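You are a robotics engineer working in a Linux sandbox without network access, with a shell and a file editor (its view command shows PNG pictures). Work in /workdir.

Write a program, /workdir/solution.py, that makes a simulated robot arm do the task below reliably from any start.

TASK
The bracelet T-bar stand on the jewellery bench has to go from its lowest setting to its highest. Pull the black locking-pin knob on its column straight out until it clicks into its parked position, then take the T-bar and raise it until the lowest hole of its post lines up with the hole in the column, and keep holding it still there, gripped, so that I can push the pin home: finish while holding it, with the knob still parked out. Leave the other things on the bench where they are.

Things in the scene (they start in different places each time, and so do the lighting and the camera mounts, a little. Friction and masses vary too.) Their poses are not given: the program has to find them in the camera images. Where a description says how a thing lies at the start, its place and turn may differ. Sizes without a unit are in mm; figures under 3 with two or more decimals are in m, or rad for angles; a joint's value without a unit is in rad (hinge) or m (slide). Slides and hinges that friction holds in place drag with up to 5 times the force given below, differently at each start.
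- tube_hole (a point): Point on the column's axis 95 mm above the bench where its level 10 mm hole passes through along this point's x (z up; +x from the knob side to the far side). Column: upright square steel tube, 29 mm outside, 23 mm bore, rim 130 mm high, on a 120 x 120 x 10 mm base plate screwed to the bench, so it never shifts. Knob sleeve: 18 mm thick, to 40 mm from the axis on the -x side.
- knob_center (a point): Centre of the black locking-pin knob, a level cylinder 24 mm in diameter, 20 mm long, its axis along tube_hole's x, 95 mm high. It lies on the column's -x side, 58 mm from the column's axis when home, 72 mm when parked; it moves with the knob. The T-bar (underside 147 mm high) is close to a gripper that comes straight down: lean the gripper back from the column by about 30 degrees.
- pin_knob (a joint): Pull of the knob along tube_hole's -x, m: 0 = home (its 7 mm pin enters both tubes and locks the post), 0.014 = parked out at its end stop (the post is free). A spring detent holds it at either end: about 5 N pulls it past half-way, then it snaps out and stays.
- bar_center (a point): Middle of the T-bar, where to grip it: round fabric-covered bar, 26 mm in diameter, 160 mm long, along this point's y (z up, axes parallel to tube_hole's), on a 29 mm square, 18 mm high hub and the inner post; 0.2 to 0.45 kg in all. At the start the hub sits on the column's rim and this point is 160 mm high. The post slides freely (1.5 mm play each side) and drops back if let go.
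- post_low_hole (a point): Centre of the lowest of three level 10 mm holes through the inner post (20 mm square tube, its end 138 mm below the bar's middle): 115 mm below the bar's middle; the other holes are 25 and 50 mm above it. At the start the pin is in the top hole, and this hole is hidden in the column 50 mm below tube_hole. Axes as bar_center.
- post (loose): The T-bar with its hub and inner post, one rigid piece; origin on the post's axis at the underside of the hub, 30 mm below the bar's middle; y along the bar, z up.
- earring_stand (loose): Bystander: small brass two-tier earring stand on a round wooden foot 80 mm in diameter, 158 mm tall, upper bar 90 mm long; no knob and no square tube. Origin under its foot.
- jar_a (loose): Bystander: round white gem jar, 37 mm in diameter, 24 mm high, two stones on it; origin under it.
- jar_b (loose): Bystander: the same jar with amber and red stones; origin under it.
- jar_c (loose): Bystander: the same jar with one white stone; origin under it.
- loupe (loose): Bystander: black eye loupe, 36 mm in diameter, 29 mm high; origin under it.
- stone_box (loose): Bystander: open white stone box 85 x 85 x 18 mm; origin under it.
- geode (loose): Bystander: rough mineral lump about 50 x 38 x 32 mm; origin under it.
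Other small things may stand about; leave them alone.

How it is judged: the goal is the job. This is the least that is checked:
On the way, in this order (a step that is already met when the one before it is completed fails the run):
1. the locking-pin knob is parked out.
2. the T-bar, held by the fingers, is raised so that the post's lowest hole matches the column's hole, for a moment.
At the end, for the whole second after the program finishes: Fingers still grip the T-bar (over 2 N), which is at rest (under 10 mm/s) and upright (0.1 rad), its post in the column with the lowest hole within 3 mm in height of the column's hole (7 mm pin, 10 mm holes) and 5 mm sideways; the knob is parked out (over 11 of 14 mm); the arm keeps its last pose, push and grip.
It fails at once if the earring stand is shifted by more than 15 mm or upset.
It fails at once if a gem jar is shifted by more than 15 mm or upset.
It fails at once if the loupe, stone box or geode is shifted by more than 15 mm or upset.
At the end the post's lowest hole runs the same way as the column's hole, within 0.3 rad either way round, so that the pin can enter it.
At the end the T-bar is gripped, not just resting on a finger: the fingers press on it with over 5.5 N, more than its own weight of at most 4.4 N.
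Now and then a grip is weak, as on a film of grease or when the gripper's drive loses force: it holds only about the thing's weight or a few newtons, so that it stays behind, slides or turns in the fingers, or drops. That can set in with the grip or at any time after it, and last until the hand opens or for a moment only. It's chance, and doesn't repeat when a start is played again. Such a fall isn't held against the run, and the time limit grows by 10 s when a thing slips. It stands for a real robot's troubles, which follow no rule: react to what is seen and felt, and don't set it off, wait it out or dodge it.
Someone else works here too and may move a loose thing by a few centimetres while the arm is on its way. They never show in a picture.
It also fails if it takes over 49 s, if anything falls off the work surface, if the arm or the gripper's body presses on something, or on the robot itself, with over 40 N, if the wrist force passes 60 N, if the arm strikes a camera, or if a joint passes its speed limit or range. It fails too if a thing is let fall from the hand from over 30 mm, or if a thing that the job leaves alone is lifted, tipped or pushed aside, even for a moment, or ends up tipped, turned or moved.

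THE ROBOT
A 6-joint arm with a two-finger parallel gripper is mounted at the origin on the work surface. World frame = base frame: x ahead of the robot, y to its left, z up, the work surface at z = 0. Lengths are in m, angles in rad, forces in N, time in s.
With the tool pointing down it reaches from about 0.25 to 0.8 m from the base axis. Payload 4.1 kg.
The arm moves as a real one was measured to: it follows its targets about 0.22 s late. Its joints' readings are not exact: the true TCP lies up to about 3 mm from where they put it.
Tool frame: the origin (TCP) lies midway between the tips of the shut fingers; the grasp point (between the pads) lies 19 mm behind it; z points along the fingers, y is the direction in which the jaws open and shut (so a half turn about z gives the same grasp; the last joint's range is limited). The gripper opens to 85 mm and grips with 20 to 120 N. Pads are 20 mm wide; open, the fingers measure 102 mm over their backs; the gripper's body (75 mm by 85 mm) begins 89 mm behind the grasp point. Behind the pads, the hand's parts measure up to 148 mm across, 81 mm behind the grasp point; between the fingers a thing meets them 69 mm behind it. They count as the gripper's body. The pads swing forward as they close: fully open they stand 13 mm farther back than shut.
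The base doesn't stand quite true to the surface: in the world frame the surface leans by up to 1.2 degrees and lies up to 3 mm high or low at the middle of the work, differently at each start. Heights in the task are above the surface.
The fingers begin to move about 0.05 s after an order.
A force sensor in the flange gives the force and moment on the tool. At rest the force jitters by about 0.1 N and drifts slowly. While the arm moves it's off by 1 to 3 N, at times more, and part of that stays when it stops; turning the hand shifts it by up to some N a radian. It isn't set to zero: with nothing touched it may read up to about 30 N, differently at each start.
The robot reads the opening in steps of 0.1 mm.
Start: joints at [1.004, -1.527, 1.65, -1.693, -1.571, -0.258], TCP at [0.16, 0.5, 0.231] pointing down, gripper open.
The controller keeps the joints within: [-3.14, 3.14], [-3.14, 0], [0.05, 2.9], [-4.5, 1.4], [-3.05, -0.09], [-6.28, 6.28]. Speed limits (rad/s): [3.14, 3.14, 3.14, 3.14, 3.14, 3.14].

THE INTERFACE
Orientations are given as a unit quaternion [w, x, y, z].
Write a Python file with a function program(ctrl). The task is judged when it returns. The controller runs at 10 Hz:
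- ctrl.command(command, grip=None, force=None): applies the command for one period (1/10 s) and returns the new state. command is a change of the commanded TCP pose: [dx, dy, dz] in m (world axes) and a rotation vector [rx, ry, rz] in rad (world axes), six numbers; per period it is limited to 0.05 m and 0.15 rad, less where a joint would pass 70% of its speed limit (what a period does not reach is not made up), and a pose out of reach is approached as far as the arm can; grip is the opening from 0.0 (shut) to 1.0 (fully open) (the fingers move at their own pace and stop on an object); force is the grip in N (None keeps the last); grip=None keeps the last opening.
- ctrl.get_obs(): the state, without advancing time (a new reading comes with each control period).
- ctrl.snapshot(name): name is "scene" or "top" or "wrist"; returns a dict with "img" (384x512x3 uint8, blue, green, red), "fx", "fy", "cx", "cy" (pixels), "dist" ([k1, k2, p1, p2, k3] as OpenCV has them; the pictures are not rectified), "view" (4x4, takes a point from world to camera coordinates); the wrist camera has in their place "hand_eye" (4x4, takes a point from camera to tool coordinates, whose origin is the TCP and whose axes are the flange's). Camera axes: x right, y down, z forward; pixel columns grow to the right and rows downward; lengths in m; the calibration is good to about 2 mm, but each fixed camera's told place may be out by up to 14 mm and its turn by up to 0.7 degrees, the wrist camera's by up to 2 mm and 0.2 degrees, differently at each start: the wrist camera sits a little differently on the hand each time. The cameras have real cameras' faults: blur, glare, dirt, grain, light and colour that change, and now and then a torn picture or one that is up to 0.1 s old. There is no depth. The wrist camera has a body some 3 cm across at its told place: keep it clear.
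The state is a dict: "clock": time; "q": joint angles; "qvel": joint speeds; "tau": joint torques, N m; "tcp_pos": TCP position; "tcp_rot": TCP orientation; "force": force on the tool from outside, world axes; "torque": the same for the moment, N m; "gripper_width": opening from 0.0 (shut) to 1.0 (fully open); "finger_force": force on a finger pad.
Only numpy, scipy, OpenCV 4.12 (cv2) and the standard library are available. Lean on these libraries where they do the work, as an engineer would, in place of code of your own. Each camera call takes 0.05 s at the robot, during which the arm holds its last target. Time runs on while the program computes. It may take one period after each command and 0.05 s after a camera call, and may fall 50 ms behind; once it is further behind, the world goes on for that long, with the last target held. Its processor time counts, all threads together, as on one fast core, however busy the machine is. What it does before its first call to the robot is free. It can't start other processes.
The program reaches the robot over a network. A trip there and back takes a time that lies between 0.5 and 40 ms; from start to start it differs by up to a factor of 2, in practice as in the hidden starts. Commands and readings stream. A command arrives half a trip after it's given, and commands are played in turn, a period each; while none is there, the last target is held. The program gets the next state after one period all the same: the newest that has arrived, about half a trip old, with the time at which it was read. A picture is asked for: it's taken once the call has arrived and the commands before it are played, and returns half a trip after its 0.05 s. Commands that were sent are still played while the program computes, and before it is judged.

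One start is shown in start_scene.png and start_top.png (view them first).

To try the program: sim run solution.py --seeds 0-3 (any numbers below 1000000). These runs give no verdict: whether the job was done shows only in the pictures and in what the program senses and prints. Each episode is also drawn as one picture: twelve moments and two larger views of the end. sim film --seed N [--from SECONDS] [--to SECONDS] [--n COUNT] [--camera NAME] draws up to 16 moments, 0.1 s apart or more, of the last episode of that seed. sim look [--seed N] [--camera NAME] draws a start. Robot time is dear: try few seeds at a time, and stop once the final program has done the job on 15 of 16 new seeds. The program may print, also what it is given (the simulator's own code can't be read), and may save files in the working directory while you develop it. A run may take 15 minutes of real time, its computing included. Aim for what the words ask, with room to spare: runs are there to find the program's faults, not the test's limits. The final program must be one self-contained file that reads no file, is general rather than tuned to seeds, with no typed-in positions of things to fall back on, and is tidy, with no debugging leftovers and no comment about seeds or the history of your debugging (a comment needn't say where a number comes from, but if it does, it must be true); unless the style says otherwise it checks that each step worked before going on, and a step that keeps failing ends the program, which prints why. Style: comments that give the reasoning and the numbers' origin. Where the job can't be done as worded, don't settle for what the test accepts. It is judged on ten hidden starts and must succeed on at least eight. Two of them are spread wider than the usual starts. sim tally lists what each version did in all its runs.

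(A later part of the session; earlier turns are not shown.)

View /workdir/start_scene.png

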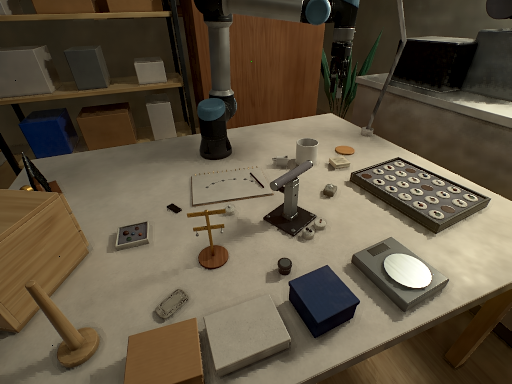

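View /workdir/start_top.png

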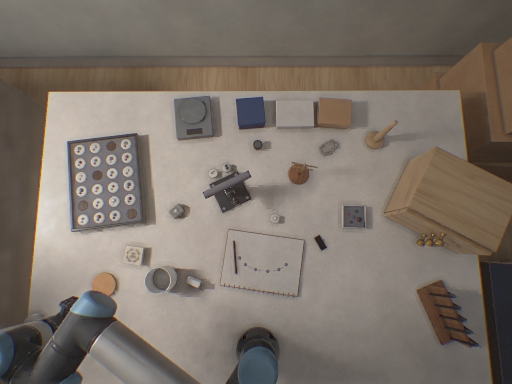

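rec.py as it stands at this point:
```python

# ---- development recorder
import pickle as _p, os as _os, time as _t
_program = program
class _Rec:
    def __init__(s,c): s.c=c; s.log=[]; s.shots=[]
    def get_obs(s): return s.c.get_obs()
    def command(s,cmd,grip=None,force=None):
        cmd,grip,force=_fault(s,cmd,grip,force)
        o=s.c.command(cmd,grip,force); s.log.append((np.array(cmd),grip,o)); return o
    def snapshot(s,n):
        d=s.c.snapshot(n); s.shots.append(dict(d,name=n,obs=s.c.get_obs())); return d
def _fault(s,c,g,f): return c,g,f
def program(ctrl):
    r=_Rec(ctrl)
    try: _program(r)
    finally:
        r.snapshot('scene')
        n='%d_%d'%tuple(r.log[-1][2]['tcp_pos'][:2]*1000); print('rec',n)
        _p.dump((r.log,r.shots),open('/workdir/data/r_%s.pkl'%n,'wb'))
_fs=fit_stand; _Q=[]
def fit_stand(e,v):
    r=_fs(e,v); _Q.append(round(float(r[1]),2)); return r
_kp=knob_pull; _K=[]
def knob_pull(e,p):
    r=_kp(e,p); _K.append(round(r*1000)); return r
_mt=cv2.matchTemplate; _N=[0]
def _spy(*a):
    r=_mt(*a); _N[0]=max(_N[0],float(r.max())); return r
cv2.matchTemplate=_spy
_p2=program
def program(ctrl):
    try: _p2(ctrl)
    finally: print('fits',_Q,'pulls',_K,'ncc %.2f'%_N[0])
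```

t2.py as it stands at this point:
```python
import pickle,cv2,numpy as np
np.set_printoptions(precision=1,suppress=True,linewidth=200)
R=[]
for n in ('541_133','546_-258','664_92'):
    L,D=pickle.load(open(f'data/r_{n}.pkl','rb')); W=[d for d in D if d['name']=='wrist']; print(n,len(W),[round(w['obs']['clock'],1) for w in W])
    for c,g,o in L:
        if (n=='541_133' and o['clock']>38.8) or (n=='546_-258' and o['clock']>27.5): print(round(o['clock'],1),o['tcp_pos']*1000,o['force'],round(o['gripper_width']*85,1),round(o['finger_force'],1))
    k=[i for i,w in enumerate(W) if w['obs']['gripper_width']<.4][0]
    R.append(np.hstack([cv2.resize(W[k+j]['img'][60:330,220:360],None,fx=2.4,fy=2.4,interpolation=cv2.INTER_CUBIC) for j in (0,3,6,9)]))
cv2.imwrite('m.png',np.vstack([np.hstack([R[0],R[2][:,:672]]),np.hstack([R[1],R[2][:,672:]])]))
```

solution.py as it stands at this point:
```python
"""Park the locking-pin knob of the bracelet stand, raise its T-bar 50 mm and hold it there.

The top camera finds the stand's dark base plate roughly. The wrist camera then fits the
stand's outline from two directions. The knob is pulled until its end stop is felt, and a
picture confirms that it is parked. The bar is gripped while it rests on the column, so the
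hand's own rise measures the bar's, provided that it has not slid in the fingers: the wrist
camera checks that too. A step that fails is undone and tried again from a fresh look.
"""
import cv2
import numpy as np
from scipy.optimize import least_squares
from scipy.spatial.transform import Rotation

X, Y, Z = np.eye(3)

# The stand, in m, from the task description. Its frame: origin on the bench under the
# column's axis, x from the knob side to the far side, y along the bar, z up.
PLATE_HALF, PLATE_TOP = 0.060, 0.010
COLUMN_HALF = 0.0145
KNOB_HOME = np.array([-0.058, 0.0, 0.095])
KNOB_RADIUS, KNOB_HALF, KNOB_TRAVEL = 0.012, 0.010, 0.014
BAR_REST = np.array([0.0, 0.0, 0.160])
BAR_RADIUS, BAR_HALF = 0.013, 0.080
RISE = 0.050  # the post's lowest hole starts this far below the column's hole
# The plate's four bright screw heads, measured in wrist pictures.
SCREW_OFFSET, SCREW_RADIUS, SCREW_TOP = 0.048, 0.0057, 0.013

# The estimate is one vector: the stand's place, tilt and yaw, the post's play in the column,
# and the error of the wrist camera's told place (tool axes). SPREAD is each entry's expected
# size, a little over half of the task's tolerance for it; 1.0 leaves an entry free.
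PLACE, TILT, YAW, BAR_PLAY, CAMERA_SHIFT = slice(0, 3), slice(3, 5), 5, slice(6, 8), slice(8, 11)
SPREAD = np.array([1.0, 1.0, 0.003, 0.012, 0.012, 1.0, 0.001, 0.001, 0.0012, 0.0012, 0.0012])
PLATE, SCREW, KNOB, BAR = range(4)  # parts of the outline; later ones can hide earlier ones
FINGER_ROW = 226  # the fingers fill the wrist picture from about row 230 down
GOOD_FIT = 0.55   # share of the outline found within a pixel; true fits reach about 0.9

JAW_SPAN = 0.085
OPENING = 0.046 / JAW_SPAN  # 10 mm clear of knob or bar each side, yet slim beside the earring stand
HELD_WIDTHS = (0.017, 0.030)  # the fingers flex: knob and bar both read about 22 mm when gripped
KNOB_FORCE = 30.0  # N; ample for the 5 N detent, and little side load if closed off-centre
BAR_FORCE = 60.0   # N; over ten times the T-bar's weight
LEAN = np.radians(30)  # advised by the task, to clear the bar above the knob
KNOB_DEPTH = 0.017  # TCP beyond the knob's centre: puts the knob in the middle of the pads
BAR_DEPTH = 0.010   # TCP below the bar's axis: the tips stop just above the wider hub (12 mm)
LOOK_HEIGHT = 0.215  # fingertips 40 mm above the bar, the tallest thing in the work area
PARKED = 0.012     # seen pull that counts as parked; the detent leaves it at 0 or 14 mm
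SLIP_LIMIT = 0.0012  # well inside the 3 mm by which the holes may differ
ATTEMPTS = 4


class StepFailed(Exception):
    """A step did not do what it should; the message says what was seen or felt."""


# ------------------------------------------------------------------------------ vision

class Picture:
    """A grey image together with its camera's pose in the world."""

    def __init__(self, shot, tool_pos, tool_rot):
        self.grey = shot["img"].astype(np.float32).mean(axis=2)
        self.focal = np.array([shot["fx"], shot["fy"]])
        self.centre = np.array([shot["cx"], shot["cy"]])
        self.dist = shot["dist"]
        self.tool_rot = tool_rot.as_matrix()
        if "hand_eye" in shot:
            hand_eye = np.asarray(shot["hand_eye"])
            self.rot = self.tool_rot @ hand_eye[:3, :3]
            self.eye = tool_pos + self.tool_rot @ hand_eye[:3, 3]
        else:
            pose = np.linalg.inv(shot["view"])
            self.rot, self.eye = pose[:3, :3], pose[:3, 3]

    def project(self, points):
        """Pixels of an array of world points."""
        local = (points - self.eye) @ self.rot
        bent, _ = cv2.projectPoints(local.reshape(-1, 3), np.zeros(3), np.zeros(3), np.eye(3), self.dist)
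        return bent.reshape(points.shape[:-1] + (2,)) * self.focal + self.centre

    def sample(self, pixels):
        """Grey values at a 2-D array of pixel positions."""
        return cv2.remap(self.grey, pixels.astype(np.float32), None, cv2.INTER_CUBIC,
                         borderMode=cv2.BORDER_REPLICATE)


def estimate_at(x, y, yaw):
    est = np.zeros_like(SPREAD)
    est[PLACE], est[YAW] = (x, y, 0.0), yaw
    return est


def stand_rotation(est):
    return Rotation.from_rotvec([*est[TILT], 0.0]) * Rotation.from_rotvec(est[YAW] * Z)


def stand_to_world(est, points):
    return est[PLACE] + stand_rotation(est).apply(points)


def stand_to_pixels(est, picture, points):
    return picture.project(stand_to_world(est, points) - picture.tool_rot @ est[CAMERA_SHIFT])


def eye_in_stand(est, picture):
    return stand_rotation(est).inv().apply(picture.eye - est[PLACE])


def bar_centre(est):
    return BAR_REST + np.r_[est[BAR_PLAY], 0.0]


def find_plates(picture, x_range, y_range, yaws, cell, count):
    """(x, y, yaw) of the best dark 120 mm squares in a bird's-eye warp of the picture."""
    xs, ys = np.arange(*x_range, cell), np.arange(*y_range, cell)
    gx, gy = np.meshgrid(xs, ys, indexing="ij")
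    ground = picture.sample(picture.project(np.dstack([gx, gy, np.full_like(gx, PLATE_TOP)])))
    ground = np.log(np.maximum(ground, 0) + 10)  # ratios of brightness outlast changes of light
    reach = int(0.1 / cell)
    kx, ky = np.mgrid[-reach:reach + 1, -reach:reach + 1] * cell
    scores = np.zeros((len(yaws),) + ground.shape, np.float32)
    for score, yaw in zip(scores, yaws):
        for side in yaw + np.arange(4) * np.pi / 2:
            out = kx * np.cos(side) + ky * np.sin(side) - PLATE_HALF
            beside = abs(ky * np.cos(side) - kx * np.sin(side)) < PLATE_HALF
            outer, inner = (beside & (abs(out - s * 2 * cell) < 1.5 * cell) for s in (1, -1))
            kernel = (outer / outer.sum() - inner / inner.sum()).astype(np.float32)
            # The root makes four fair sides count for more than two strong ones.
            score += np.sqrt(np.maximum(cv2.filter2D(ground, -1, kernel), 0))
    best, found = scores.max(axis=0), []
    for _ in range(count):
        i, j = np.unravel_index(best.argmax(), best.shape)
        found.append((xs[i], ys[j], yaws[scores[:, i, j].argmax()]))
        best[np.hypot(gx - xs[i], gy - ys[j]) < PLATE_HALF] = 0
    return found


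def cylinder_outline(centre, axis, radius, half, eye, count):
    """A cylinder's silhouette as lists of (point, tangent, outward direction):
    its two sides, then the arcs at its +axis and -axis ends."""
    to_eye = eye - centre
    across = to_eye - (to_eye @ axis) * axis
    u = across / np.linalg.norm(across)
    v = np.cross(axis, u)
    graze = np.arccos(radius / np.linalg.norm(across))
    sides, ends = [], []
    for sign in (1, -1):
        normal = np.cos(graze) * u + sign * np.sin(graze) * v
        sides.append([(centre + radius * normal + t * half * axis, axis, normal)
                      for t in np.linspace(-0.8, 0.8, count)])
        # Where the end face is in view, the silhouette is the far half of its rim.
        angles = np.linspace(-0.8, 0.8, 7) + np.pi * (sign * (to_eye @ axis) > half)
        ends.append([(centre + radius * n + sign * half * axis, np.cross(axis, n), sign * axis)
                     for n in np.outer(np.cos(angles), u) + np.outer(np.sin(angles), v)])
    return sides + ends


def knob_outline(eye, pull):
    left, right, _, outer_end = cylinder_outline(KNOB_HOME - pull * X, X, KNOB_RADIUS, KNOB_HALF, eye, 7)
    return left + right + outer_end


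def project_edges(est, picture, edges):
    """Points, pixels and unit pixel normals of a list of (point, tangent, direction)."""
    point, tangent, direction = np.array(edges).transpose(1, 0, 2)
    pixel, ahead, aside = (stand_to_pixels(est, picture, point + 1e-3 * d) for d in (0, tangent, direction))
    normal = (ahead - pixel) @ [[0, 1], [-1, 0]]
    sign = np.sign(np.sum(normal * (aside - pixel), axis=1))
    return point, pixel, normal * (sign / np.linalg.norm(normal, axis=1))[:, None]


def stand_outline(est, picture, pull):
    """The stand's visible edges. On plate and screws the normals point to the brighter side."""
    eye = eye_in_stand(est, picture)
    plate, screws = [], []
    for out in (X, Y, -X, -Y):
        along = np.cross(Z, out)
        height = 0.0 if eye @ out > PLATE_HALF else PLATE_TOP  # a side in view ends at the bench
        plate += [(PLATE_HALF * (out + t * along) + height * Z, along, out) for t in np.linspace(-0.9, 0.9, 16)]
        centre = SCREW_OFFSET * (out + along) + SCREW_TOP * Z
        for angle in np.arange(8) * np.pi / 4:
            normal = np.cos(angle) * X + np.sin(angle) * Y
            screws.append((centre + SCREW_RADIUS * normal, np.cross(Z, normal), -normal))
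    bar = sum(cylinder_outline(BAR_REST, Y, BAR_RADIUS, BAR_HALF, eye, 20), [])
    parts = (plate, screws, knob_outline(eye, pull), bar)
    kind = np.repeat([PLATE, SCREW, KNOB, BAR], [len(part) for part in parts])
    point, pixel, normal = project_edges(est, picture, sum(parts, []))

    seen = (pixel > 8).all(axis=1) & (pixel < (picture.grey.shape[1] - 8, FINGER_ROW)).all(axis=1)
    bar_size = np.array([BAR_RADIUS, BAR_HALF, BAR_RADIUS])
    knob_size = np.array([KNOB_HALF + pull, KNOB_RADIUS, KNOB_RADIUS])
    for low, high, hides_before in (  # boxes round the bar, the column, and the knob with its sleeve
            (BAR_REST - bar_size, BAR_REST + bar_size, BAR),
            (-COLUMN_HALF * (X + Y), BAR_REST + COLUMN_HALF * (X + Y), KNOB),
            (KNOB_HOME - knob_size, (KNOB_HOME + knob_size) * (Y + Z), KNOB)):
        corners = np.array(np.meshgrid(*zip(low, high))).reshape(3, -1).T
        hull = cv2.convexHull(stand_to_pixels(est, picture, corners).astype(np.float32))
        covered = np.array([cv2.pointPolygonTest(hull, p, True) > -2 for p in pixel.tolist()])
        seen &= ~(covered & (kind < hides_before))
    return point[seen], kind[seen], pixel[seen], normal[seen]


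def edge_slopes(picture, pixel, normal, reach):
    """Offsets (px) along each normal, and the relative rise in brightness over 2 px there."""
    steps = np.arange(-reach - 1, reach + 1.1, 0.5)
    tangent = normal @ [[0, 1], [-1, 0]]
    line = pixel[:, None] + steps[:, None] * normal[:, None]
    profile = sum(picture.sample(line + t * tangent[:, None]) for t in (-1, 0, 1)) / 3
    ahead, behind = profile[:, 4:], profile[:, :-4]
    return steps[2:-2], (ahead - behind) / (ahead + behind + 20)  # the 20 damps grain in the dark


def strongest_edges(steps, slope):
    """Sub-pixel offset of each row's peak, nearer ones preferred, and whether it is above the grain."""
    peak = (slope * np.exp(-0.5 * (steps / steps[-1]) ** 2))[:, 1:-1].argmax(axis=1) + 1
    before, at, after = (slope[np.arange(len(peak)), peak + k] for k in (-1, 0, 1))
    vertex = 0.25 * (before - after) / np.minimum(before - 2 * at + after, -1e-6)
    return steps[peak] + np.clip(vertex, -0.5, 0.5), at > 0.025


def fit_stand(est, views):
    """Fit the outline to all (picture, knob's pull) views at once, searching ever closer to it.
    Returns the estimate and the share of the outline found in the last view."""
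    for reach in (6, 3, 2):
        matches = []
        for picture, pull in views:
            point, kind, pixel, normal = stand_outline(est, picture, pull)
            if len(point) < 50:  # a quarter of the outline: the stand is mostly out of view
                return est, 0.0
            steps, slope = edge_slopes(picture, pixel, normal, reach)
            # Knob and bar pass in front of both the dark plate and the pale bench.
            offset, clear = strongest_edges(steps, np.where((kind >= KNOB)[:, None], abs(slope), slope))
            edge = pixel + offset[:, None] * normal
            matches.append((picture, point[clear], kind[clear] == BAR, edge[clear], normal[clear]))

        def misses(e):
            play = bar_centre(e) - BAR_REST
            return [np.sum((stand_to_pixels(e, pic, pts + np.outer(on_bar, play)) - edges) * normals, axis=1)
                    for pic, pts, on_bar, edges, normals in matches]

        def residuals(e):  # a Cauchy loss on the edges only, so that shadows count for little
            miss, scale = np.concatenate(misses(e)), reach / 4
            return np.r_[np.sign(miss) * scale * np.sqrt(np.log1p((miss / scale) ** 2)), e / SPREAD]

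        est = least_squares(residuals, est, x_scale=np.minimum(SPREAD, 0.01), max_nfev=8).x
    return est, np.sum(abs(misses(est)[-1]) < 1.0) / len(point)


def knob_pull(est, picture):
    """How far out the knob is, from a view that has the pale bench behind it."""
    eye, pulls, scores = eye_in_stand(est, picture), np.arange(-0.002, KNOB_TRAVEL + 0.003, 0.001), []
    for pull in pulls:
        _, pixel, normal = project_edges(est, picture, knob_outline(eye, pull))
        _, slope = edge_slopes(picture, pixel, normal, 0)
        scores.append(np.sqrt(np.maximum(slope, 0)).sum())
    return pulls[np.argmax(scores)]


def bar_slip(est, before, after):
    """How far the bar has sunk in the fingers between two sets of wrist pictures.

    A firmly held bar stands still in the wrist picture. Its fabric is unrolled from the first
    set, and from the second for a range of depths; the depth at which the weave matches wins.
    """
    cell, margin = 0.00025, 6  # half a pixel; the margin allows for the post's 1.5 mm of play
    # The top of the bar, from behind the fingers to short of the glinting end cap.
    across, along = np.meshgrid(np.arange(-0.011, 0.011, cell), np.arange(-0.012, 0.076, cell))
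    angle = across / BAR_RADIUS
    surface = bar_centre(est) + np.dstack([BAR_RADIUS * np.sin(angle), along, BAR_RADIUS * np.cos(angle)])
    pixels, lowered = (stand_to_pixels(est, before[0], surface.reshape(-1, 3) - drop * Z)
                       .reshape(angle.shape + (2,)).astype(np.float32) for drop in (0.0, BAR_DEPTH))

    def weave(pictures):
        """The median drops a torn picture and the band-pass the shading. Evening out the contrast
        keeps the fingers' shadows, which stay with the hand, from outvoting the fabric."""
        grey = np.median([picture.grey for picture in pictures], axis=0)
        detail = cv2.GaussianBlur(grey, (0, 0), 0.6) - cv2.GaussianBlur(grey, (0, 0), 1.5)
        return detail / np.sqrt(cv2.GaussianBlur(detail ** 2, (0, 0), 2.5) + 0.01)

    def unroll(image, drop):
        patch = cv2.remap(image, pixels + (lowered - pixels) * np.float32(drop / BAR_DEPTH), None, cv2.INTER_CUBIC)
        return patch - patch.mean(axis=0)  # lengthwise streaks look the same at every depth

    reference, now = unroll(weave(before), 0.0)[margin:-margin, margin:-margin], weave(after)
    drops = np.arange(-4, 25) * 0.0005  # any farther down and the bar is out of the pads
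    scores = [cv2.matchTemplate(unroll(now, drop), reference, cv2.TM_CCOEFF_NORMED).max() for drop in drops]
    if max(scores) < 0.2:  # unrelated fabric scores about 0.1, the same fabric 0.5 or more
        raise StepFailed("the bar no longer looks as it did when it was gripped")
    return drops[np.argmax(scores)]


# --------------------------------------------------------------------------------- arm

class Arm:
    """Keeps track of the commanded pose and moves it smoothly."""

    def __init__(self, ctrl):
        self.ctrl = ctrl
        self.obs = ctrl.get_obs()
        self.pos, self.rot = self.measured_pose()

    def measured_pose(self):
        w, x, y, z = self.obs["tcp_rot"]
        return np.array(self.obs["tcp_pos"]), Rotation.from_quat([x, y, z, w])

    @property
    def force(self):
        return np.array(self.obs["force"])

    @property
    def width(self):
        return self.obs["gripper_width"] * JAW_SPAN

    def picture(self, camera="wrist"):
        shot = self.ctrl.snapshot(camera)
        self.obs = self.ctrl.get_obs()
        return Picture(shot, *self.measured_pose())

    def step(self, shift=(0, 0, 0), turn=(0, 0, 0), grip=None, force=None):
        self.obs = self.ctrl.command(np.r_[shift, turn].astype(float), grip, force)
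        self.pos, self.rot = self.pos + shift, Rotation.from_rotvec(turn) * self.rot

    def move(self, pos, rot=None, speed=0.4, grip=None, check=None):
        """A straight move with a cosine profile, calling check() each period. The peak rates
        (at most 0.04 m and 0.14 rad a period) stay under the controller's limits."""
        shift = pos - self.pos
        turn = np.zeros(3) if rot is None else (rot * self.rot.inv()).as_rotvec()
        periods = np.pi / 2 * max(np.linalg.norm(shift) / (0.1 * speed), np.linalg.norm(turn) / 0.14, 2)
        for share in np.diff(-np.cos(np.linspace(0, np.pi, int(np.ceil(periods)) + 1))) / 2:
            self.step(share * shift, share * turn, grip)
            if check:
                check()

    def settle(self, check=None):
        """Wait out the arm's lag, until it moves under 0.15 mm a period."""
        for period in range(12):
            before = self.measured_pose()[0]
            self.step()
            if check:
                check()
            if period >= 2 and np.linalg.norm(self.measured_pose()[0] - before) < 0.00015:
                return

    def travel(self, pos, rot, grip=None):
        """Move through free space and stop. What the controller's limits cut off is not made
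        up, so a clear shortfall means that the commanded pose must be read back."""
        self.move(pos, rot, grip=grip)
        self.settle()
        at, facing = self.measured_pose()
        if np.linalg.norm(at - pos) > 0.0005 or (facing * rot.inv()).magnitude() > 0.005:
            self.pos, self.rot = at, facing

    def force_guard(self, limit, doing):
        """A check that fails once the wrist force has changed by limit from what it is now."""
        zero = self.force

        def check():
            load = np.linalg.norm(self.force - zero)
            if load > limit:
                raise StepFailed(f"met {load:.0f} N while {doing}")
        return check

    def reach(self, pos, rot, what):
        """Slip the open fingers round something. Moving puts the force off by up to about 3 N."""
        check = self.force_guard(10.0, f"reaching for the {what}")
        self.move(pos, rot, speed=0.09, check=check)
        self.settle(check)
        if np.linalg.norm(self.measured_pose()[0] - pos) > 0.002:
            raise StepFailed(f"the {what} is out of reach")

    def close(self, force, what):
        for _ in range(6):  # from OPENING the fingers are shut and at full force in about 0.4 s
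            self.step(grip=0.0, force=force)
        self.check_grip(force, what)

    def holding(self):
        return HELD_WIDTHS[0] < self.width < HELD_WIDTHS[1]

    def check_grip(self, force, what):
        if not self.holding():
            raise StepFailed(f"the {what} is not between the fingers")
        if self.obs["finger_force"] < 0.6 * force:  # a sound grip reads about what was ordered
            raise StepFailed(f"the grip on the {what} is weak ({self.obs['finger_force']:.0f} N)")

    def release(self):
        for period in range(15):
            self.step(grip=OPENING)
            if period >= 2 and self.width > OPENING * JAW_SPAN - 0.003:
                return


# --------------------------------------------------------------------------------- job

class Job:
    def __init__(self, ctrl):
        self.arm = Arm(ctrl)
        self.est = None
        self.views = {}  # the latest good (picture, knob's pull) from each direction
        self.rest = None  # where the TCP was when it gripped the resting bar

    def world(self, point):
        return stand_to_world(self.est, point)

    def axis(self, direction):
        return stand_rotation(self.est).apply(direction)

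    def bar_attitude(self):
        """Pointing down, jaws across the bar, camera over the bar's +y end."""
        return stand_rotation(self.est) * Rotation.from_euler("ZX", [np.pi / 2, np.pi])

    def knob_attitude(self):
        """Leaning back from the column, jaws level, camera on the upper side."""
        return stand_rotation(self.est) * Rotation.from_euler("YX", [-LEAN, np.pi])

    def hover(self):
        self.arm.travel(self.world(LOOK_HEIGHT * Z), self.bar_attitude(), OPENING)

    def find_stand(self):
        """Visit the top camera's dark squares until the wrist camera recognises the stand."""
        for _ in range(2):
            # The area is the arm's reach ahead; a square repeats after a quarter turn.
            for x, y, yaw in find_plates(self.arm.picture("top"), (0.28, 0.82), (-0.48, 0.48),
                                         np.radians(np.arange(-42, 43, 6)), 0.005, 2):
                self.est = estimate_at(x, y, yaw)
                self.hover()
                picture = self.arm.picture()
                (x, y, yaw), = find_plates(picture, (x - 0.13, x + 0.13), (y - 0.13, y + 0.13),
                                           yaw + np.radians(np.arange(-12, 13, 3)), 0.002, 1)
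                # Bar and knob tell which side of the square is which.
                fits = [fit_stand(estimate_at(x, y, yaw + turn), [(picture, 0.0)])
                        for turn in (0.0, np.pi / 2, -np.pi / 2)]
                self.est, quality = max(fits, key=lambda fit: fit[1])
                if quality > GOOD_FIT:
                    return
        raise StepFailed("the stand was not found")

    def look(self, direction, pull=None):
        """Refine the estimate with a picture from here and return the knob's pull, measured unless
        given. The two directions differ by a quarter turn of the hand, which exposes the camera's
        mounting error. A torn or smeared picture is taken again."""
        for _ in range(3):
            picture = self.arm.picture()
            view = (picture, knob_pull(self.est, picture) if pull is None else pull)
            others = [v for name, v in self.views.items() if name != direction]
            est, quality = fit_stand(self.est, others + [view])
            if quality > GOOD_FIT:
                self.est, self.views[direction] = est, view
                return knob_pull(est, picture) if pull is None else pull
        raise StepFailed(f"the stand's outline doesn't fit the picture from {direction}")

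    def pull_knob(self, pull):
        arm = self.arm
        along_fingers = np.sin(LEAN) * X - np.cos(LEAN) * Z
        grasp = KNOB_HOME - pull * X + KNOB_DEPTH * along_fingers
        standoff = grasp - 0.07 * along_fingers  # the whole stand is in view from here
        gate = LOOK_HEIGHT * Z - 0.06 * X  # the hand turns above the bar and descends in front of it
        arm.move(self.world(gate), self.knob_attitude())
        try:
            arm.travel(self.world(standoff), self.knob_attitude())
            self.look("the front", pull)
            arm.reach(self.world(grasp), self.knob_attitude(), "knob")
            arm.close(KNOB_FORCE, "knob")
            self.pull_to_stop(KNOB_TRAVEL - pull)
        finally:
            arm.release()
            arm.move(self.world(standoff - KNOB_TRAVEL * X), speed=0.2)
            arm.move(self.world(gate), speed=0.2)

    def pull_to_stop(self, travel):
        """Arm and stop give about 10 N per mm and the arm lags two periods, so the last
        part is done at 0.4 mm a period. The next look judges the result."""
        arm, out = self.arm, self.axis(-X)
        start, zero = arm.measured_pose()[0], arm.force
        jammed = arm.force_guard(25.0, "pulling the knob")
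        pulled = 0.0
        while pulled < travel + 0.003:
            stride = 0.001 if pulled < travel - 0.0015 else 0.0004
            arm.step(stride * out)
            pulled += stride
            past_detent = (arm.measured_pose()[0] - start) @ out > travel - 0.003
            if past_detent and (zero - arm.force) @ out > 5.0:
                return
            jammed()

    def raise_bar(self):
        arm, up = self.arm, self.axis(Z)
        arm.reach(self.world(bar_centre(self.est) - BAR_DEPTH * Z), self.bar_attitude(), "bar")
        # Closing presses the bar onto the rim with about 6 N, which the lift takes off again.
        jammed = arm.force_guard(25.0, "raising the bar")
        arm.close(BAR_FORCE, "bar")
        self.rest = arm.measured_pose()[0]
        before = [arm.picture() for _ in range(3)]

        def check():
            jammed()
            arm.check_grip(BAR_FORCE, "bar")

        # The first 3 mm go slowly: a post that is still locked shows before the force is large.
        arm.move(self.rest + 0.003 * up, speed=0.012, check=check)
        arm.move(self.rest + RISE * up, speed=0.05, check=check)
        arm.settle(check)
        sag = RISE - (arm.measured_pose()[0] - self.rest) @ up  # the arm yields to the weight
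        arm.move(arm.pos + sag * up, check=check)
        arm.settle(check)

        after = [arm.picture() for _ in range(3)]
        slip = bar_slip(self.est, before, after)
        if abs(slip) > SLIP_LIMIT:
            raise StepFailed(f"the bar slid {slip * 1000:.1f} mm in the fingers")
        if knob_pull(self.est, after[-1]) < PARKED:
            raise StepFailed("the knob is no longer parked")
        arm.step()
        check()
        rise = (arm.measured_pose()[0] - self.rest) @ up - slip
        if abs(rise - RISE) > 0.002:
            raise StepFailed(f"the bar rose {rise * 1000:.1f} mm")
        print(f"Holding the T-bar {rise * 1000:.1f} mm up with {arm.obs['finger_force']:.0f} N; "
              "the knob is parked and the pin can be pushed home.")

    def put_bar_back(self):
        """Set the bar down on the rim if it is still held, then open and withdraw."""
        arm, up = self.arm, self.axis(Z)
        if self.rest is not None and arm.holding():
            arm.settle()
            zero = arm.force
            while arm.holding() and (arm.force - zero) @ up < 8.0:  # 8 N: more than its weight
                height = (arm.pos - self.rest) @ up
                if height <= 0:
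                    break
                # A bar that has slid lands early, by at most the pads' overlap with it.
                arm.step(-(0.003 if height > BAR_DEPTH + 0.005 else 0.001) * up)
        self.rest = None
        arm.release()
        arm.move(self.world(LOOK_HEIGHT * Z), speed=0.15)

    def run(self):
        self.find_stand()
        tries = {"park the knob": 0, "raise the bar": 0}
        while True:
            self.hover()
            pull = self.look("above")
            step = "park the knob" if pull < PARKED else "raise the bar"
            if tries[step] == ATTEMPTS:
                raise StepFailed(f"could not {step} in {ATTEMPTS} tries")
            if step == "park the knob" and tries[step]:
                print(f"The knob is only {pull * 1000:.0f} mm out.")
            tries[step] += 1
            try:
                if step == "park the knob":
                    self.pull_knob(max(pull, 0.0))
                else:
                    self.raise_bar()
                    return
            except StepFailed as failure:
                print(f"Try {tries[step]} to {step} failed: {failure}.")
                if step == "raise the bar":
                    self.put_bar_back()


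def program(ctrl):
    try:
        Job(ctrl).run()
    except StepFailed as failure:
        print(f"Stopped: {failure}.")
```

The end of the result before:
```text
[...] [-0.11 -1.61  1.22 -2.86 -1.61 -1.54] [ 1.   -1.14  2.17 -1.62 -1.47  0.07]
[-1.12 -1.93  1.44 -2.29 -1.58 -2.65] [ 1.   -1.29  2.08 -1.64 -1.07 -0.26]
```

```bash
cd /workdir; python3 - <<'E'
s=open('solution.py').read()
def rep(a,b):
    global s
    assert s.count(a)==1,a
    s=s.replace(a,b)
rep('''            arm.close(KNOB_FORCE, "knob")
            self.pull_to_stop(KNOB_TRAVEL - pull)
''','''            self.grip_and_pull(KNOB_TRAVEL - pull)
''')
a=s.index('    def pull_to_stop'); b=s.index('    def raise_bar')
s=s[:a]+'''    def grip_and_pull(self, travel):
        """Pull until the end stop is felt. Against it the force grows by about 10 N per mm and
        the arm lags two periods, so the last part goes at 0.4 mm a period. If no stop comes,
        the knob has slid in the fingers; the next look tells whether it is out all the same."""
        arm, out = self.arm, self.axis(-X)
        zero = arm.force  # taken first, as the closing pads push the knob inwards
        arm.close(KNOB_FORCE, "knob")
        start, pulled = arm.measured_pose()[0], 0.0
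        while pulled < travel + 0.003:
            stride = 0.001 if pulled < travel - 0.0015 else 0.0004
            arm.step(stride * out)
            pulled += stride
            drag = (zero - arm.force) @ out
            past_detent = (arm.measured_pose()[0] - start) @ out > travel - 0.003
            if past_detent and drag > 5.0:
                return
            if drag > 28.0:  # over five times what the detent should need
                raise StepFailed(f"the knob is stuck at {drag:.0f} N")

'''+s[b:]
rep('''        arm.move(self.rest + RISE * up, speed=0.05, check=check)
        arm.settle(check)
        sag = RISE - (arm.measured_pose()[0] - self.rest) @ up  # the arm yields to the weight
        arm.move(arm.pos + sag * up, check=check)
''','''        arm.move(self.rest + (RISE + SAG) * up, speed=0.05, check=check)
''')
rep('''LOOK_HEIGHT =''','''SAG = 0.0004  # the arm gives way by about this much under the T-bar's weight (measured)
LOOK_HEIGHT =''')
rep("# fingertips 40 mm above the bar, the tallest thing in the work area","# fingertips 40 mm above the bar, which is taller than the listed bystanders")
a=s.index('    def find_stand'); b=s.index('    def look')
s=s[:a]+'''    def find_stand(self):
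        """Visit the top camera's dark squares until the wrist camera recognises the stand."""
        for _ in range(2):
            # The area is the arm's reach ahead; a square repeats after a quarter turn.
            for square in find_plates(self.arm.picture("top"), (0.28, 0.82), (-0.48, 0.48),
                                      np.radians(np.arange(-42, 43, 6)), 0.005, 2):
                self.est = estimate_at(*square)
                self.hover()
                for _ in range(2):  # one bad picture should not send the arm away
                    self.est, quality = recognise_stand(self.arm.picture(), *square)
                    if quality > GOOD_FIT:
                        return
        raise StepFailed("the stand was not found")

'''+s[b:]
rep('''def knob_pull(''','''def recognise_stand(picture, x, y, yaw):
    """The best fit near a rough guess. Bar and knob tell which side of the square plate is which."""
    (x, y, yaw), = find_plates(picture, (x - 0.13, x + 0.13), (y - 0.13, y + 0.13),
                               yaw + np.radians(np.arange(-12, 13, 3)), 0.002, 1)
    fits = [fit_stand(estimate_at(x, y, yaw + turn), [(picture, 0.0)]) for turn in (0.0, np.pi / 2, -np.pi / 2)]
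    return max(fits, key=lambda fit: fit[1])


def knob_pull(''')
rep('''                # A bar that has slid lands early, by at most the pads' overlap with it.''','''                # A bar that has slid lands early, so the last 15 mm go slowly.''')
open('solution.py','w').write(s)
r=open('rec.py').read().replace("    try: _program(r)","    r.snapshot('scene')\n    try: _program(r)")
open('rec.py','w').write(r)
E
cat solution.py rec.py > dev.py; sim run dev.py --seeds 14,16,23,28
```

```text
seed 14: ran (24.31 s, 0.61 s of it while the program computed)
  peaks (forces smoothed over 0.04 s; joint_speed as a share of its limit): {'wrist_N': 17.98, 'joint_speed': 0.36}
  printed:
    Holding the T-bar 49.9 mm up with 61 N; the knob is parked and the pin can be pushed home.
    rec 661_-86
    fits [0.92, 0.7, 0.65, 0.91, 0.9, 0.94] pulls [0, 0, 14, 14, 14] ncc 0.84
seed 16: ran (24.83 s, 0.53 s of it while the program computed)
  peaks (forces smoothed over 0.04 s; joint_speed as a share of its limit): {'wrist_N': 18.59, 'joint_speed': 0.36}
  printed:
    Holding the T-bar 50.0 mm up with 63 N; the knob is parked and the pin can be pushed home.
    rec 553_-291
    fits [0.98, 0.59, 0.54, 0.96, 0.87, 0.95] pulls [0, 0, 14, 14, 14] ncc 0.88
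seed 23: ran (27.76 s, 0.74 s of it while the program computed)
  peaks (forces smoothed over 0.04 s; joint_speed as a share of its limit): {'wrist_N': 12.33, 'joint_speed': 0.47}
  printed:
    Try 1 to raise the bar failed: the grip on the bar is weak (35 N).
    Holding the T-bar 50.0 mm up with 61 N; the knob is parked and the pin can be pushed home.
    rec 489_269
    fits [0.96, 0.55, 0.53, 0.9, 0.92, 0.93, 0.9] pulls [0, 0, 14, 14, 14, 14, 14] ncc 0.95
seed 28: ran (23.01 s, 0.61 s of it while the program computed)
  peaks (forces smoothed over 0.04 s; joint_speed as a share of its limit): {'wrist_N': 15.97, 'joint_speed': 0.47}
  printed:
    Holding the T-bar 50.1 mm up with 61 N; the knob is parked and the pin can be pushed home.
    rec 519_265
    fits [0.86, 0.65, 0.58, 0.83, 0.94, 0.86] pulls [0, 0, 14, 14, 14] ncc 0.70
seed 14 drawn, picture: /workdir/pics/film_13_14.png
seed 16 drawn, picture: /workdir/pics/film_13_16.png
seed 23 drawn, picture: /workdir/pics/film_13_23.png
seed 28 drawn, picture: /workdir/pics/film_13_28.png
4 run
```

```bash
cd /workdir; cat > t5.py <<'E'
import pickle,cv2,numpy as np
from solution import *
np.set_printoptions(precision=1,suppress=True,linewidth=200)
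def pic(d):
    o=d['obs']; return Picture(d,o['tcp_pos'],Rotation.from_quat(o['tcp_rot'],scalar_first=True))
T=[]
for n in ('661_-86','553_-291','489_269','519_265'):
    L,D=pickle.load(open(f'data/r_{n}.pkl','rb')); W=[d for d in D if d['name']=='wrist']
    o=W[3]['obs']; R=Rotation.from_quat(o['tcp_rot'],scalar_first=True).as_matrix()
    est,q=fit_stand(estimate_at(*o['tcp_pos'][:2],np.arctan2(R[1,0],R[0,0])-np.pi/2),[(pic(W[3]),0.014)])
    a,b=pic(D[0]),pic(D[-1]); eye=eye_in_stand(est,a)
    def edges(h):
        l,r,_,_=cylinder_outline(BAR_REST+h*Z,Y,BAR_RADIUS,BAR_HALF*1.15,eye,40)
        return project_edges(est,a,[e for e in l+r if abs(e[0][1])>0.022])
    def score(p,h,sh):
        _,px,nn=edges(h); return np.sqrt(abs(edge_slopes(p,px+sh,nn,0)[1])).mean()
    sh=max(((0,v) for v in np.arange(-9,9,.1)),key=lambda s:score(a,0,s))
    h=max(np.arange(.04,.06,.0002),key=lambda h:score(b,h,sh)); print(n,'rise',round(h*1000,1),'shift',sh)
    c=stand_to_pixels(est,a,np.array([[0,0,.125]]))[0].astype(int); col=[]
    for d,hh in((D[0],0),(D[-1],.05)):
        im=cv2.resize(d['img'][c[1]-55:c[1]+50,c[0]-60:c[0]+60],None,fx=4,fy=4,interpolation=cv2.INTER_CUBIC)
        for p in edges(hh)[1][::3]: cv2.circle(im,tuple(np.round((p+sh-c+[60,55])*4+1.5).astype(int)),1,(0,255,0),-1)
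        col.append(im)
    T.append(np.vstack(col))
    if n=='489_269':
        print([(round(o['clock'],1),round(o['gripper_width']*85,1),round(o['finger_force'])) for c,g,o in L if 15<o['clock']<21 and o['gripper_width']<.5])
cv2.imwrite('m.png',np.hstack(T))
E
python3 t5.py
```

View /workdir/m.png

```bash
cd /workdir; sed -n 1,55p solution.py; sed -n '/^class Arm/,$p' solution.py; python3 -m pyflakes solution.py; awk 'length>120' solution.py
```

```text
661_-86 rise 48.6 shift (0, np.float64(-1.6000000000000263))
553_-291 rise 48.4 shift (0, np.float64(5.09999999999995))
489_269 rise 47.0 shift (0, np.float64(7.399999999999942))
[(17.7, 30.2, 0), (17.8, 21.2, 62), (17.9, 21.2, 62), (18.0, 21.2, 62), (18.1, 21.2, 62), (18.5, 23.1, 35), (18.6, 23.1, 35), (18.7, 23.1, 35), (18.8, 21.1, 64), (18.9, 21.1, 64), (19.0, 22.5, 44), (19.1, 36.9, 0)]
519_265 rise 49.4 shift (0, np.float64(-0.9000000000000288))
```

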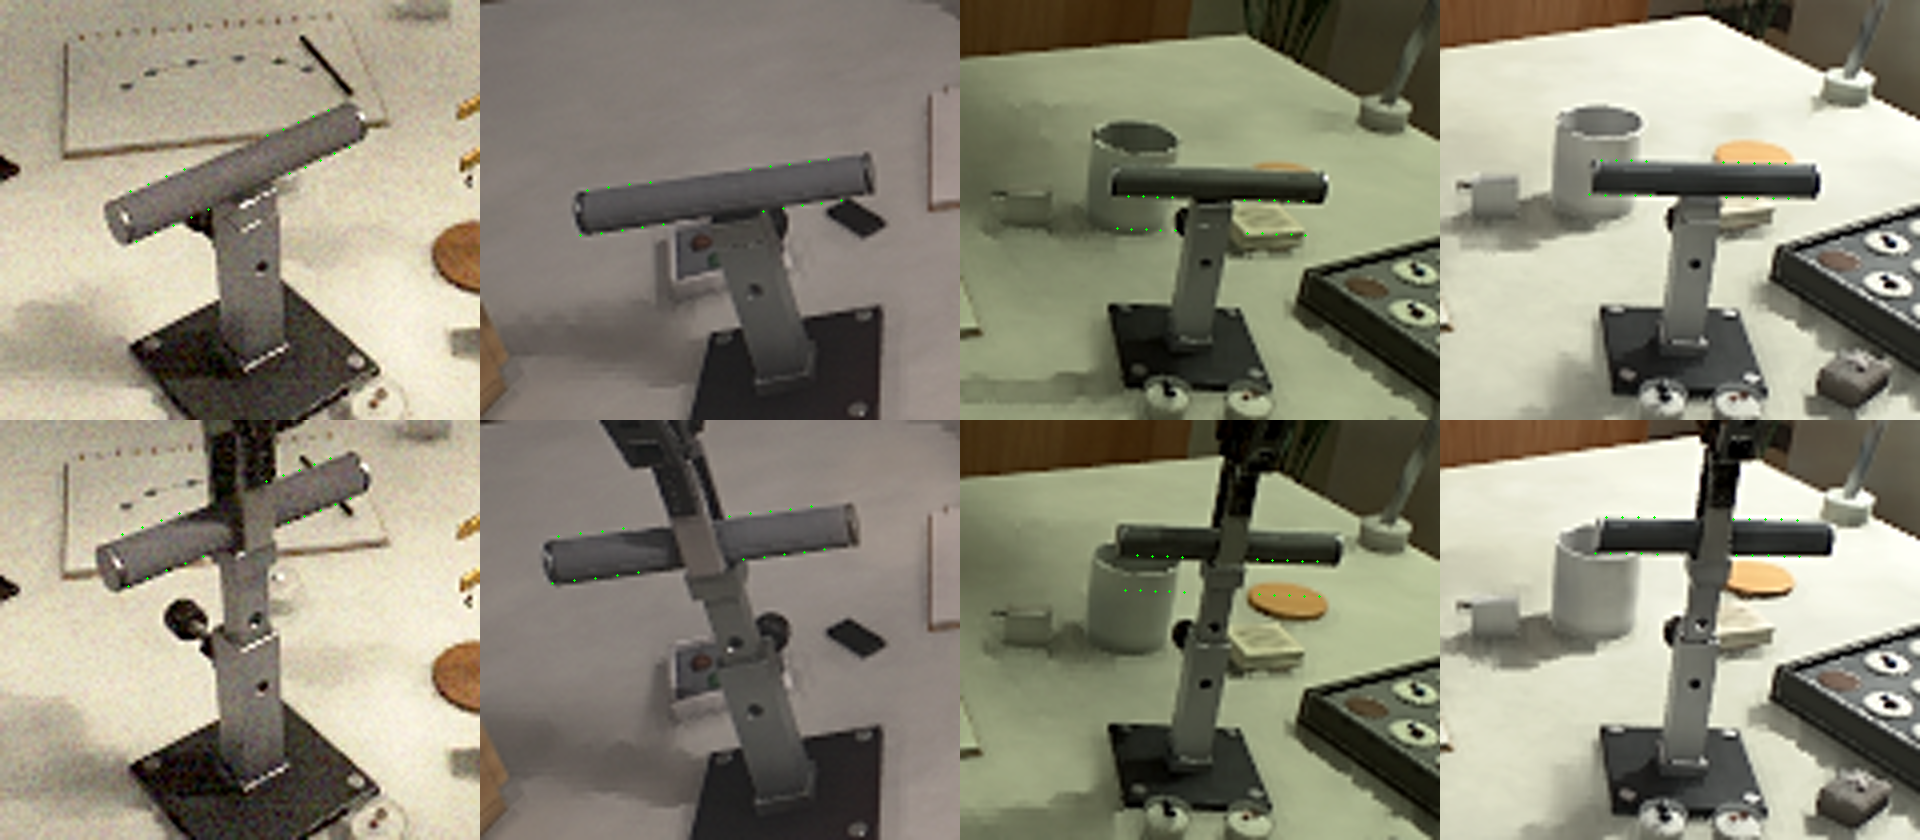

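```text
"""Park the locking-pin knob of the bracelet stand, raise its T-bar 50 mm and hold it there.

The top camera finds the stand's dark base plate roughly. The wrist camera then fits the
stand's outline from two directions. The knob is pulled until its end stop is felt, and a
picture confirms that it is parked. The bar is gripped while it rests on the column, so the
hand's own rise measures the bar's, provided that it has not slid in the fingers: the wrist
camera checks that too. A step that fails is undone and tried again from a fresh look.
"""
import cv2
import numpy as np
from scipy.optimize import least_squares
from scipy.spatial.transform import Rotation

X, Y, Z = np.eye(3)

# The stand, in m, from the task description. Its frame: origin on the bench under the
# column's axis, x from the knob side to the far side, y along the bar, z up.
PLATE_HALF, PLATE_TOP = 0.060, 0.010
COLUMN_HALF = 0.0145
KNOB_HOME = np.array([-0.058, 0.0, 0.095])
KNOB_RADIUS, KNOB_HALF, KNOB_TRAVEL = 0.012, 0.010, 0.014
BAR_REST = np.array([0.0, 0.0, 0.160])
BAR_RADIUS, BAR_HALF = 0.013, 0.080
RISE = 0.050  # the post's lowest hole starts this far below the column's hole
# The plate's four bright screw heads, measured in wrist pictures.
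SCREW_OFFSET, SCREW_RADIUS, SCREW_TOP = 0.048, 0.0057, 0.013

# The estimate is one vector: the stand's place, tilt and yaw, the post's play in the column,
# and the error of the wrist camera's told place (tool axes). SPREAD is each entry's expected
# size, a little over half of the task's tolerance for it; 1.0 leaves an entry free.
PLACE, TILT, YAW, BAR_PLAY, CAMERA_SHIFT = slice(0, 3), slice(3, 5), 5, slice(6, 8), slice(8, 11)
SPREAD = np.array([1.0, 1.0, 0.003, 0.012, 0.012, 1.0, 0.001, 0.001, 0.0012, 0.0012, 0.0012])
PLATE, SCREW, KNOB, BAR = range(4)  # parts of the outline; later ones can hide earlier ones
FINGER_ROW = 226  # the fingers fill the wrist picture from about row 230 down
GOOD_FIT = 0.55   # share of the outline found within a pixel; true fits reach about 0.9

JAW_SPAN = 0.085
OPENING = 0.046 / JAW_SPAN  # 10 mm clear of knob or bar each side, yet slim beside the earring stand
HELD_WIDTHS = (0.017, 0.030)  # the fingers flex: knob and bar both read about 22 mm when gripped
KNOB_FORCE = 30.0  # N; ample for the 5 N detent, and little side load if closed off-centre
BAR_FORCE = 60.0   # N; over ten times the T-bar's weight
LEAN = np.radians(30)  # advised by the task, to clear the bar above the knob
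KNOB_DEPTH = 0.017  # TCP beyond the knob's centre: puts the knob in the middle of the pads
BAR_DEPTH = 0.010   # TCP below the bar's axis: the tips stop just above the wider hub (12 mm)
SAG = 0.0004  # the arm gives way by about this much under the T-bar's weight (measured)
LOOK_HEIGHT = 0.215  # fingertips 40 mm above the bar, which is taller than the listed bystanders
PARKED = 0.012     # seen pull that counts as parked; the detent leaves it at 0 or 14 mm
SLIP_LIMIT = 0.0012  # well inside the 3 mm by which the holes may differ
ATTEMPTS = 4


class StepFailed(Exception):
    """A step did not do what it should; the message says what was seen or felt."""


class Arm:
    """Keeps track of the commanded pose and moves it smoothly."""

    def __init__(self, ctrl):
        self.ctrl = ctrl
        self.obs = ctrl.get_obs()
        self.pos, self.rot = self.measured_pose()

    def measured_pose(self):
        w, x, y, z = self.obs["tcp_rot"]
        return np.array(self.obs["tcp_pos"]), Rotation.from_quat([x, y, z, w])

    @property
    def force(self):
        return np.array(self.obs["force"])

    @property
    def width(self):
        return self.obs["gripper_width"] * JAW_SPAN

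    def picture(self, camera="wrist"):
        shot = self.ctrl.snapshot(camera)
        self.obs = self.ctrl.get_obs()
        return Picture(shot, *self.measured_pose())

    def step(self, shift=(0, 0, 0), turn=(0, 0, 0), grip=None, force=None):
        self.obs = self.ctrl.command(np.r_[shift, turn].astype(float), grip, force)
        self.pos, self.rot = self.pos + shift, Rotation.from_rotvec(turn) * self.rot

    def move(self, pos, rot=None, speed=0.4, grip=None, check=None):
        """A straight move with a cosine profile, calling check() each period. The peak rates
        (at most 0.04 m and 0.14 rad a period) stay under the controller's limits."""
        shift = pos - self.pos
        turn = np.zeros(3) if rot is None else (rot * self.rot.inv()).as_rotvec()
        periods = np.pi / 2 * max(np.linalg.norm(shift) / (0.1 * speed), np.linalg.norm(turn) / 0.14, 2)
        for share in np.diff(-np.cos(np.linspace(0, np.pi, int(np.ceil(periods)) + 1))) / 2:
            self.step(share * shift, share * turn, grip)
            if check:
                check()

    def settle(self, check=None):
        """Wait out the arm's lag, until it moves under 0.15 mm a period."""
        for period in range(12):
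            before = self.measured_pose()[0]
            self.step()
            if check:
                check()
            if period >= 2 and np.linalg.norm(self.measured_pose()[0] - before) < 0.00015:
                return

    def travel(self, pos, rot, grip=None):
        """Move through free space and stop. What the controller's limits cut off is not made
        up, so a clear shortfall means that the commanded pose must be read back."""
        self.move(pos, rot, grip=grip)
        self.settle()
        at, facing = self.measured_pose()
        if np.linalg.norm(at - pos) > 0.0005 or (facing * rot.inv()).magnitude() > 0.005:
            self.pos, self.rot = at, facing

    def force_guard(self, limit, doing):
        """A check that fails once the wrist force has changed by limit from what it is now."""
        zero = self.force

        def check():
            load = np.linalg.norm(self.force - zero)
            if load > limit:
                raise StepFailed(f"met {load:.0f} N while {doing}")
        return check

    def reach(self, pos, rot, what):
        """Slip the open fingers round something. Moving puts the force off by up to about 3 N."""
        check = self.force_guard(10.0, f"reaching for the {what}")
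        self.move(pos, rot, speed=0.09, check=check)
        self.settle(check)
        if np.linalg.norm(self.measured_pose()[0] - pos) > 0.002:
            raise StepFailed(f"the {what} is out of reach")

    def close(self, force, what):
        for _ in range(6):  # from OPENING the fingers are shut and at full force in about 0.4 s
            self.step(grip=0.0, force=force)
        self.check_grip(force, what)

    def holding(self):
        return HELD_WIDTHS[0] < self.width < HELD_WIDTHS[1]

    def check_grip(self, force, what):
        if not self.holding():
            raise StepFailed(f"the {what} is not between the fingers")
        if self.obs["finger_force"] < 0.6 * force:  # a sound grip reads about what was ordered
            raise StepFailed(f"the grip on the {what} is weak ({self.obs['finger_force']:.0f} N)")

    def release(self):
        for period in range(15):
            self.step(grip=OPENING)
            if period >= 2 and self.width > OPENING * JAW_SPAN - 0.003:
                return


# --------------------------------------------------------------------------------- job

class Job:
    def __init__(self, ctrl):
        self.arm = Arm(ctrl)
        self.est = None
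        self.views = {}  # the latest good (picture, knob's pull) from each direction
        self.rest = None  # where the TCP was when it gripped the resting bar

    def world(self, point):
        return stand_to_world(self.est, point)

    def axis(self, direction):
        return stand_rotation(self.est).apply(direction)

    def bar_attitude(self):
        """Pointing down, jaws across the bar, camera over the bar's +y end."""
        return stand_rotation(self.est) * Rotation.from_euler("ZX", [np.pi / 2, np.pi])

    def knob_attitude(self):
        """Leaning back from the column, jaws level, camera on the upper side."""
        return stand_rotation(self.est) * Rotation.from_euler("YX", [-LEAN, np.pi])

    def hover(self):
        self.arm.travel(self.world(LOOK_HEIGHT * Z), self.bar_attitude(), OPENING)

    def find_stand(self):
        """Visit the top camera's dark squares until the wrist camera recognises the stand."""
        for _ in range(2):
            # The area is the arm's reach ahead; a square repeats after a quarter turn.
            for square in find_plates(self.arm.picture("top"), (0.28, 0.82), (-0.48, 0.48),
                                      np.radians(np.arange(-42, 43, 6)), 0.005, 2):
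                self.est = estimate_at(*square)
                self.hover()
                for _ in range(2):  # one bad picture should not send the arm away
                    self.est, quality = recognise_stand(self.arm.picture(), *square)
                    if quality > GOOD_FIT:
                        return
        raise StepFailed("the stand was not found")

    def look(self, direction, pull=None):
        """Refine the estimate with a picture from here and return the knob's pull, measured unless
        given. The two directions differ by a quarter turn of the hand, which exposes the camera's
        mounting error. A torn or smeared picture is taken again."""
        for _ in range(3):
            picture = self.arm.picture()
            view = (picture, knob_pull(self.est, picture) if pull is None else pull)
            others = [v for name, v in self.views.items() if name != direction]
            est, quality = fit_stand(self.est, others + [view])
            if quality > GOOD_FIT:
                self.est, self.views[direction] = est, view
                return knob_pull(est, picture) if pull is None else pull
        raise StepFailed(f"the stand's outline doesn't fit the picture from {direction}")

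    def pull_knob(self, pull):
        arm = self.arm
        along_fingers = np.sin(LEAN) * X - np.cos(LEAN) * Z
        grasp = KNOB_HOME - pull * X + KNOB_DEPTH * along_fingers
        standoff = grasp - 0.07 * along_fingers  # the whole stand is in view from here
        gate = LOOK_HEIGHT * Z - 0.06 * X  # the hand turns above the bar and descends in front of it
        arm.move(self.world(gate), self.knob_attitude())
        try:
            arm.travel(self.world(standoff), self.knob_attitude())
            self.look("the front", pull)
            arm.reach(self.world(grasp), self.knob_attitude(), "knob")
            self.grip_and_pull(KNOB_TRAVEL - pull)
        finally:
            arm.release()
            arm.move(self.world(standoff - KNOB_TRAVEL * X), speed=0.2)
            arm.move(self.world(gate), speed=0.2)

    def grip_and_pull(self, travel):
        """Pull until the end stop is felt. Against it the force grows by about 10 N per mm and
        the arm lags two periods, so the last part goes at 0.4 mm a period. If no stop comes,
        the knob has slid in the fingers; the next look tells whether it is out all the same."""
        arm, out = self.arm, self.axis(-X)
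        zero = arm.force  # taken first, as the closing pads push the knob inwards
        arm.close(KNOB_FORCE, "knob")
        start, pulled = arm.measured_pose()[0], 0.0
        while pulled < travel + 0.003:
            stride = 0.001 if pulled < travel - 0.0015 else 0.0004
            arm.step(stride * out)
            pulled += stride
            drag = (zero - arm.force) @ out
            past_detent = (arm.measured_pose()[0] - start) @ out > travel - 0.003
            if past_detent and drag > 5.0:
                return
            if drag > 28.0:  # over five times what the detent should need
                raise StepFailed(f"the knob is stuck at {drag:.0f} N")

    def raise_bar(self):
        arm, up = self.arm, self.axis(Z)
        arm.reach(self.world(bar_centre(self.est) - BAR_DEPTH * Z), self.bar_attitude(), "bar")
        # Closing presses the bar onto the rim with about 6 N, which the lift takes off again.
        jammed = arm.force_guard(25.0, "raising the bar")
        arm.close(BAR_FORCE, "bar")
        self.rest = arm.measured_pose()[0]
        before = [arm.picture() for _ in range(3)]

        def check():
            jammed()
            arm.check_grip(BAR_FORCE, "bar")

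        # The first 3 mm go slowly: a post that is still locked shows before the force is large.
        arm.move(self.rest + 0.003 * up, speed=0.012, check=check)
        arm.move(self.rest + (RISE + SAG) * up, speed=0.05, check=check)
        arm.settle(check)

        after = [arm.picture() for _ in range(3)]
        slip = bar_slip(self.est, before, after)
        if abs(slip) > SLIP_LIMIT:
            raise StepFailed(f"the bar slid {slip * 1000:.1f} mm in the fingers")
        if knob_pull(self.est, after[-1]) < PARKED:
            raise StepFailed("the knob is no longer parked")
        arm.step()
        check()
        rise = (arm.measured_pose()[0] - self.rest) @ up - slip
        if abs(rise - RISE) > 0.002:
            raise StepFailed(f"the bar rose {rise * 1000:.1f} mm")
        print(f"Holding the T-bar {rise * 1000:.1f} mm up with {arm.obs['finger_force']:.0f} N; "
              "the knob is parked and the pin can be pushed home.")

    def put_bar_back(self):
        """Set the bar down on the rim if it is still held, then open and withdraw."""
        arm, up = self.arm, self.axis(Z)
        if self.rest is not None and arm.holding():
            arm.settle()
            zero = arm.force
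            while arm.holding() and (arm.force - zero) @ up < 8.0:  # 8 N: more than its weight
                height = (arm.pos - self.rest) @ up
                if height <= 0:
                    break
                # A bar that has slid lands early, so the last 15 mm go slowly.
                arm.step(-(0.003 if height > BAR_DEPTH + 0.005 else 0.001) * up)
        self.rest = None
        arm.release()
        arm.move(self.world(LOOK_HEIGHT * Z), speed=0.15)

    def run(self):
        self.find_stand()
        tries = {"park the knob": 0, "raise the bar": 0}
        while True:
            self.hover()
            pull = self.look("above")
            step = "park the knob" if pull < PARKED else "raise the bar"
            if tries[step] == ATTEMPTS:
                raise StepFailed(f"could not {step} in {ATTEMPTS} tries")
            if step == "park the knob" and tries[step]:
                print(f"The knob is only {pull * 1000:.0f} mm out.")
            tries[step] += 1
            try:
                if step == "park the knob":
                    self.pull_knob(max(pull, 0.0))
                else:
                    self.raise_bar()
                    return
            except StepFailed as failure:
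                print(f"Try {tries[step]} to {step} failed: {failure}.")
                if step == "raise the bar":
                    self.put_bar_back()


def program(ctrl):
    try:
        Job(ctrl).run()
    except StepFailed as failure:
        print(f"Stopped: {failure}.")
```

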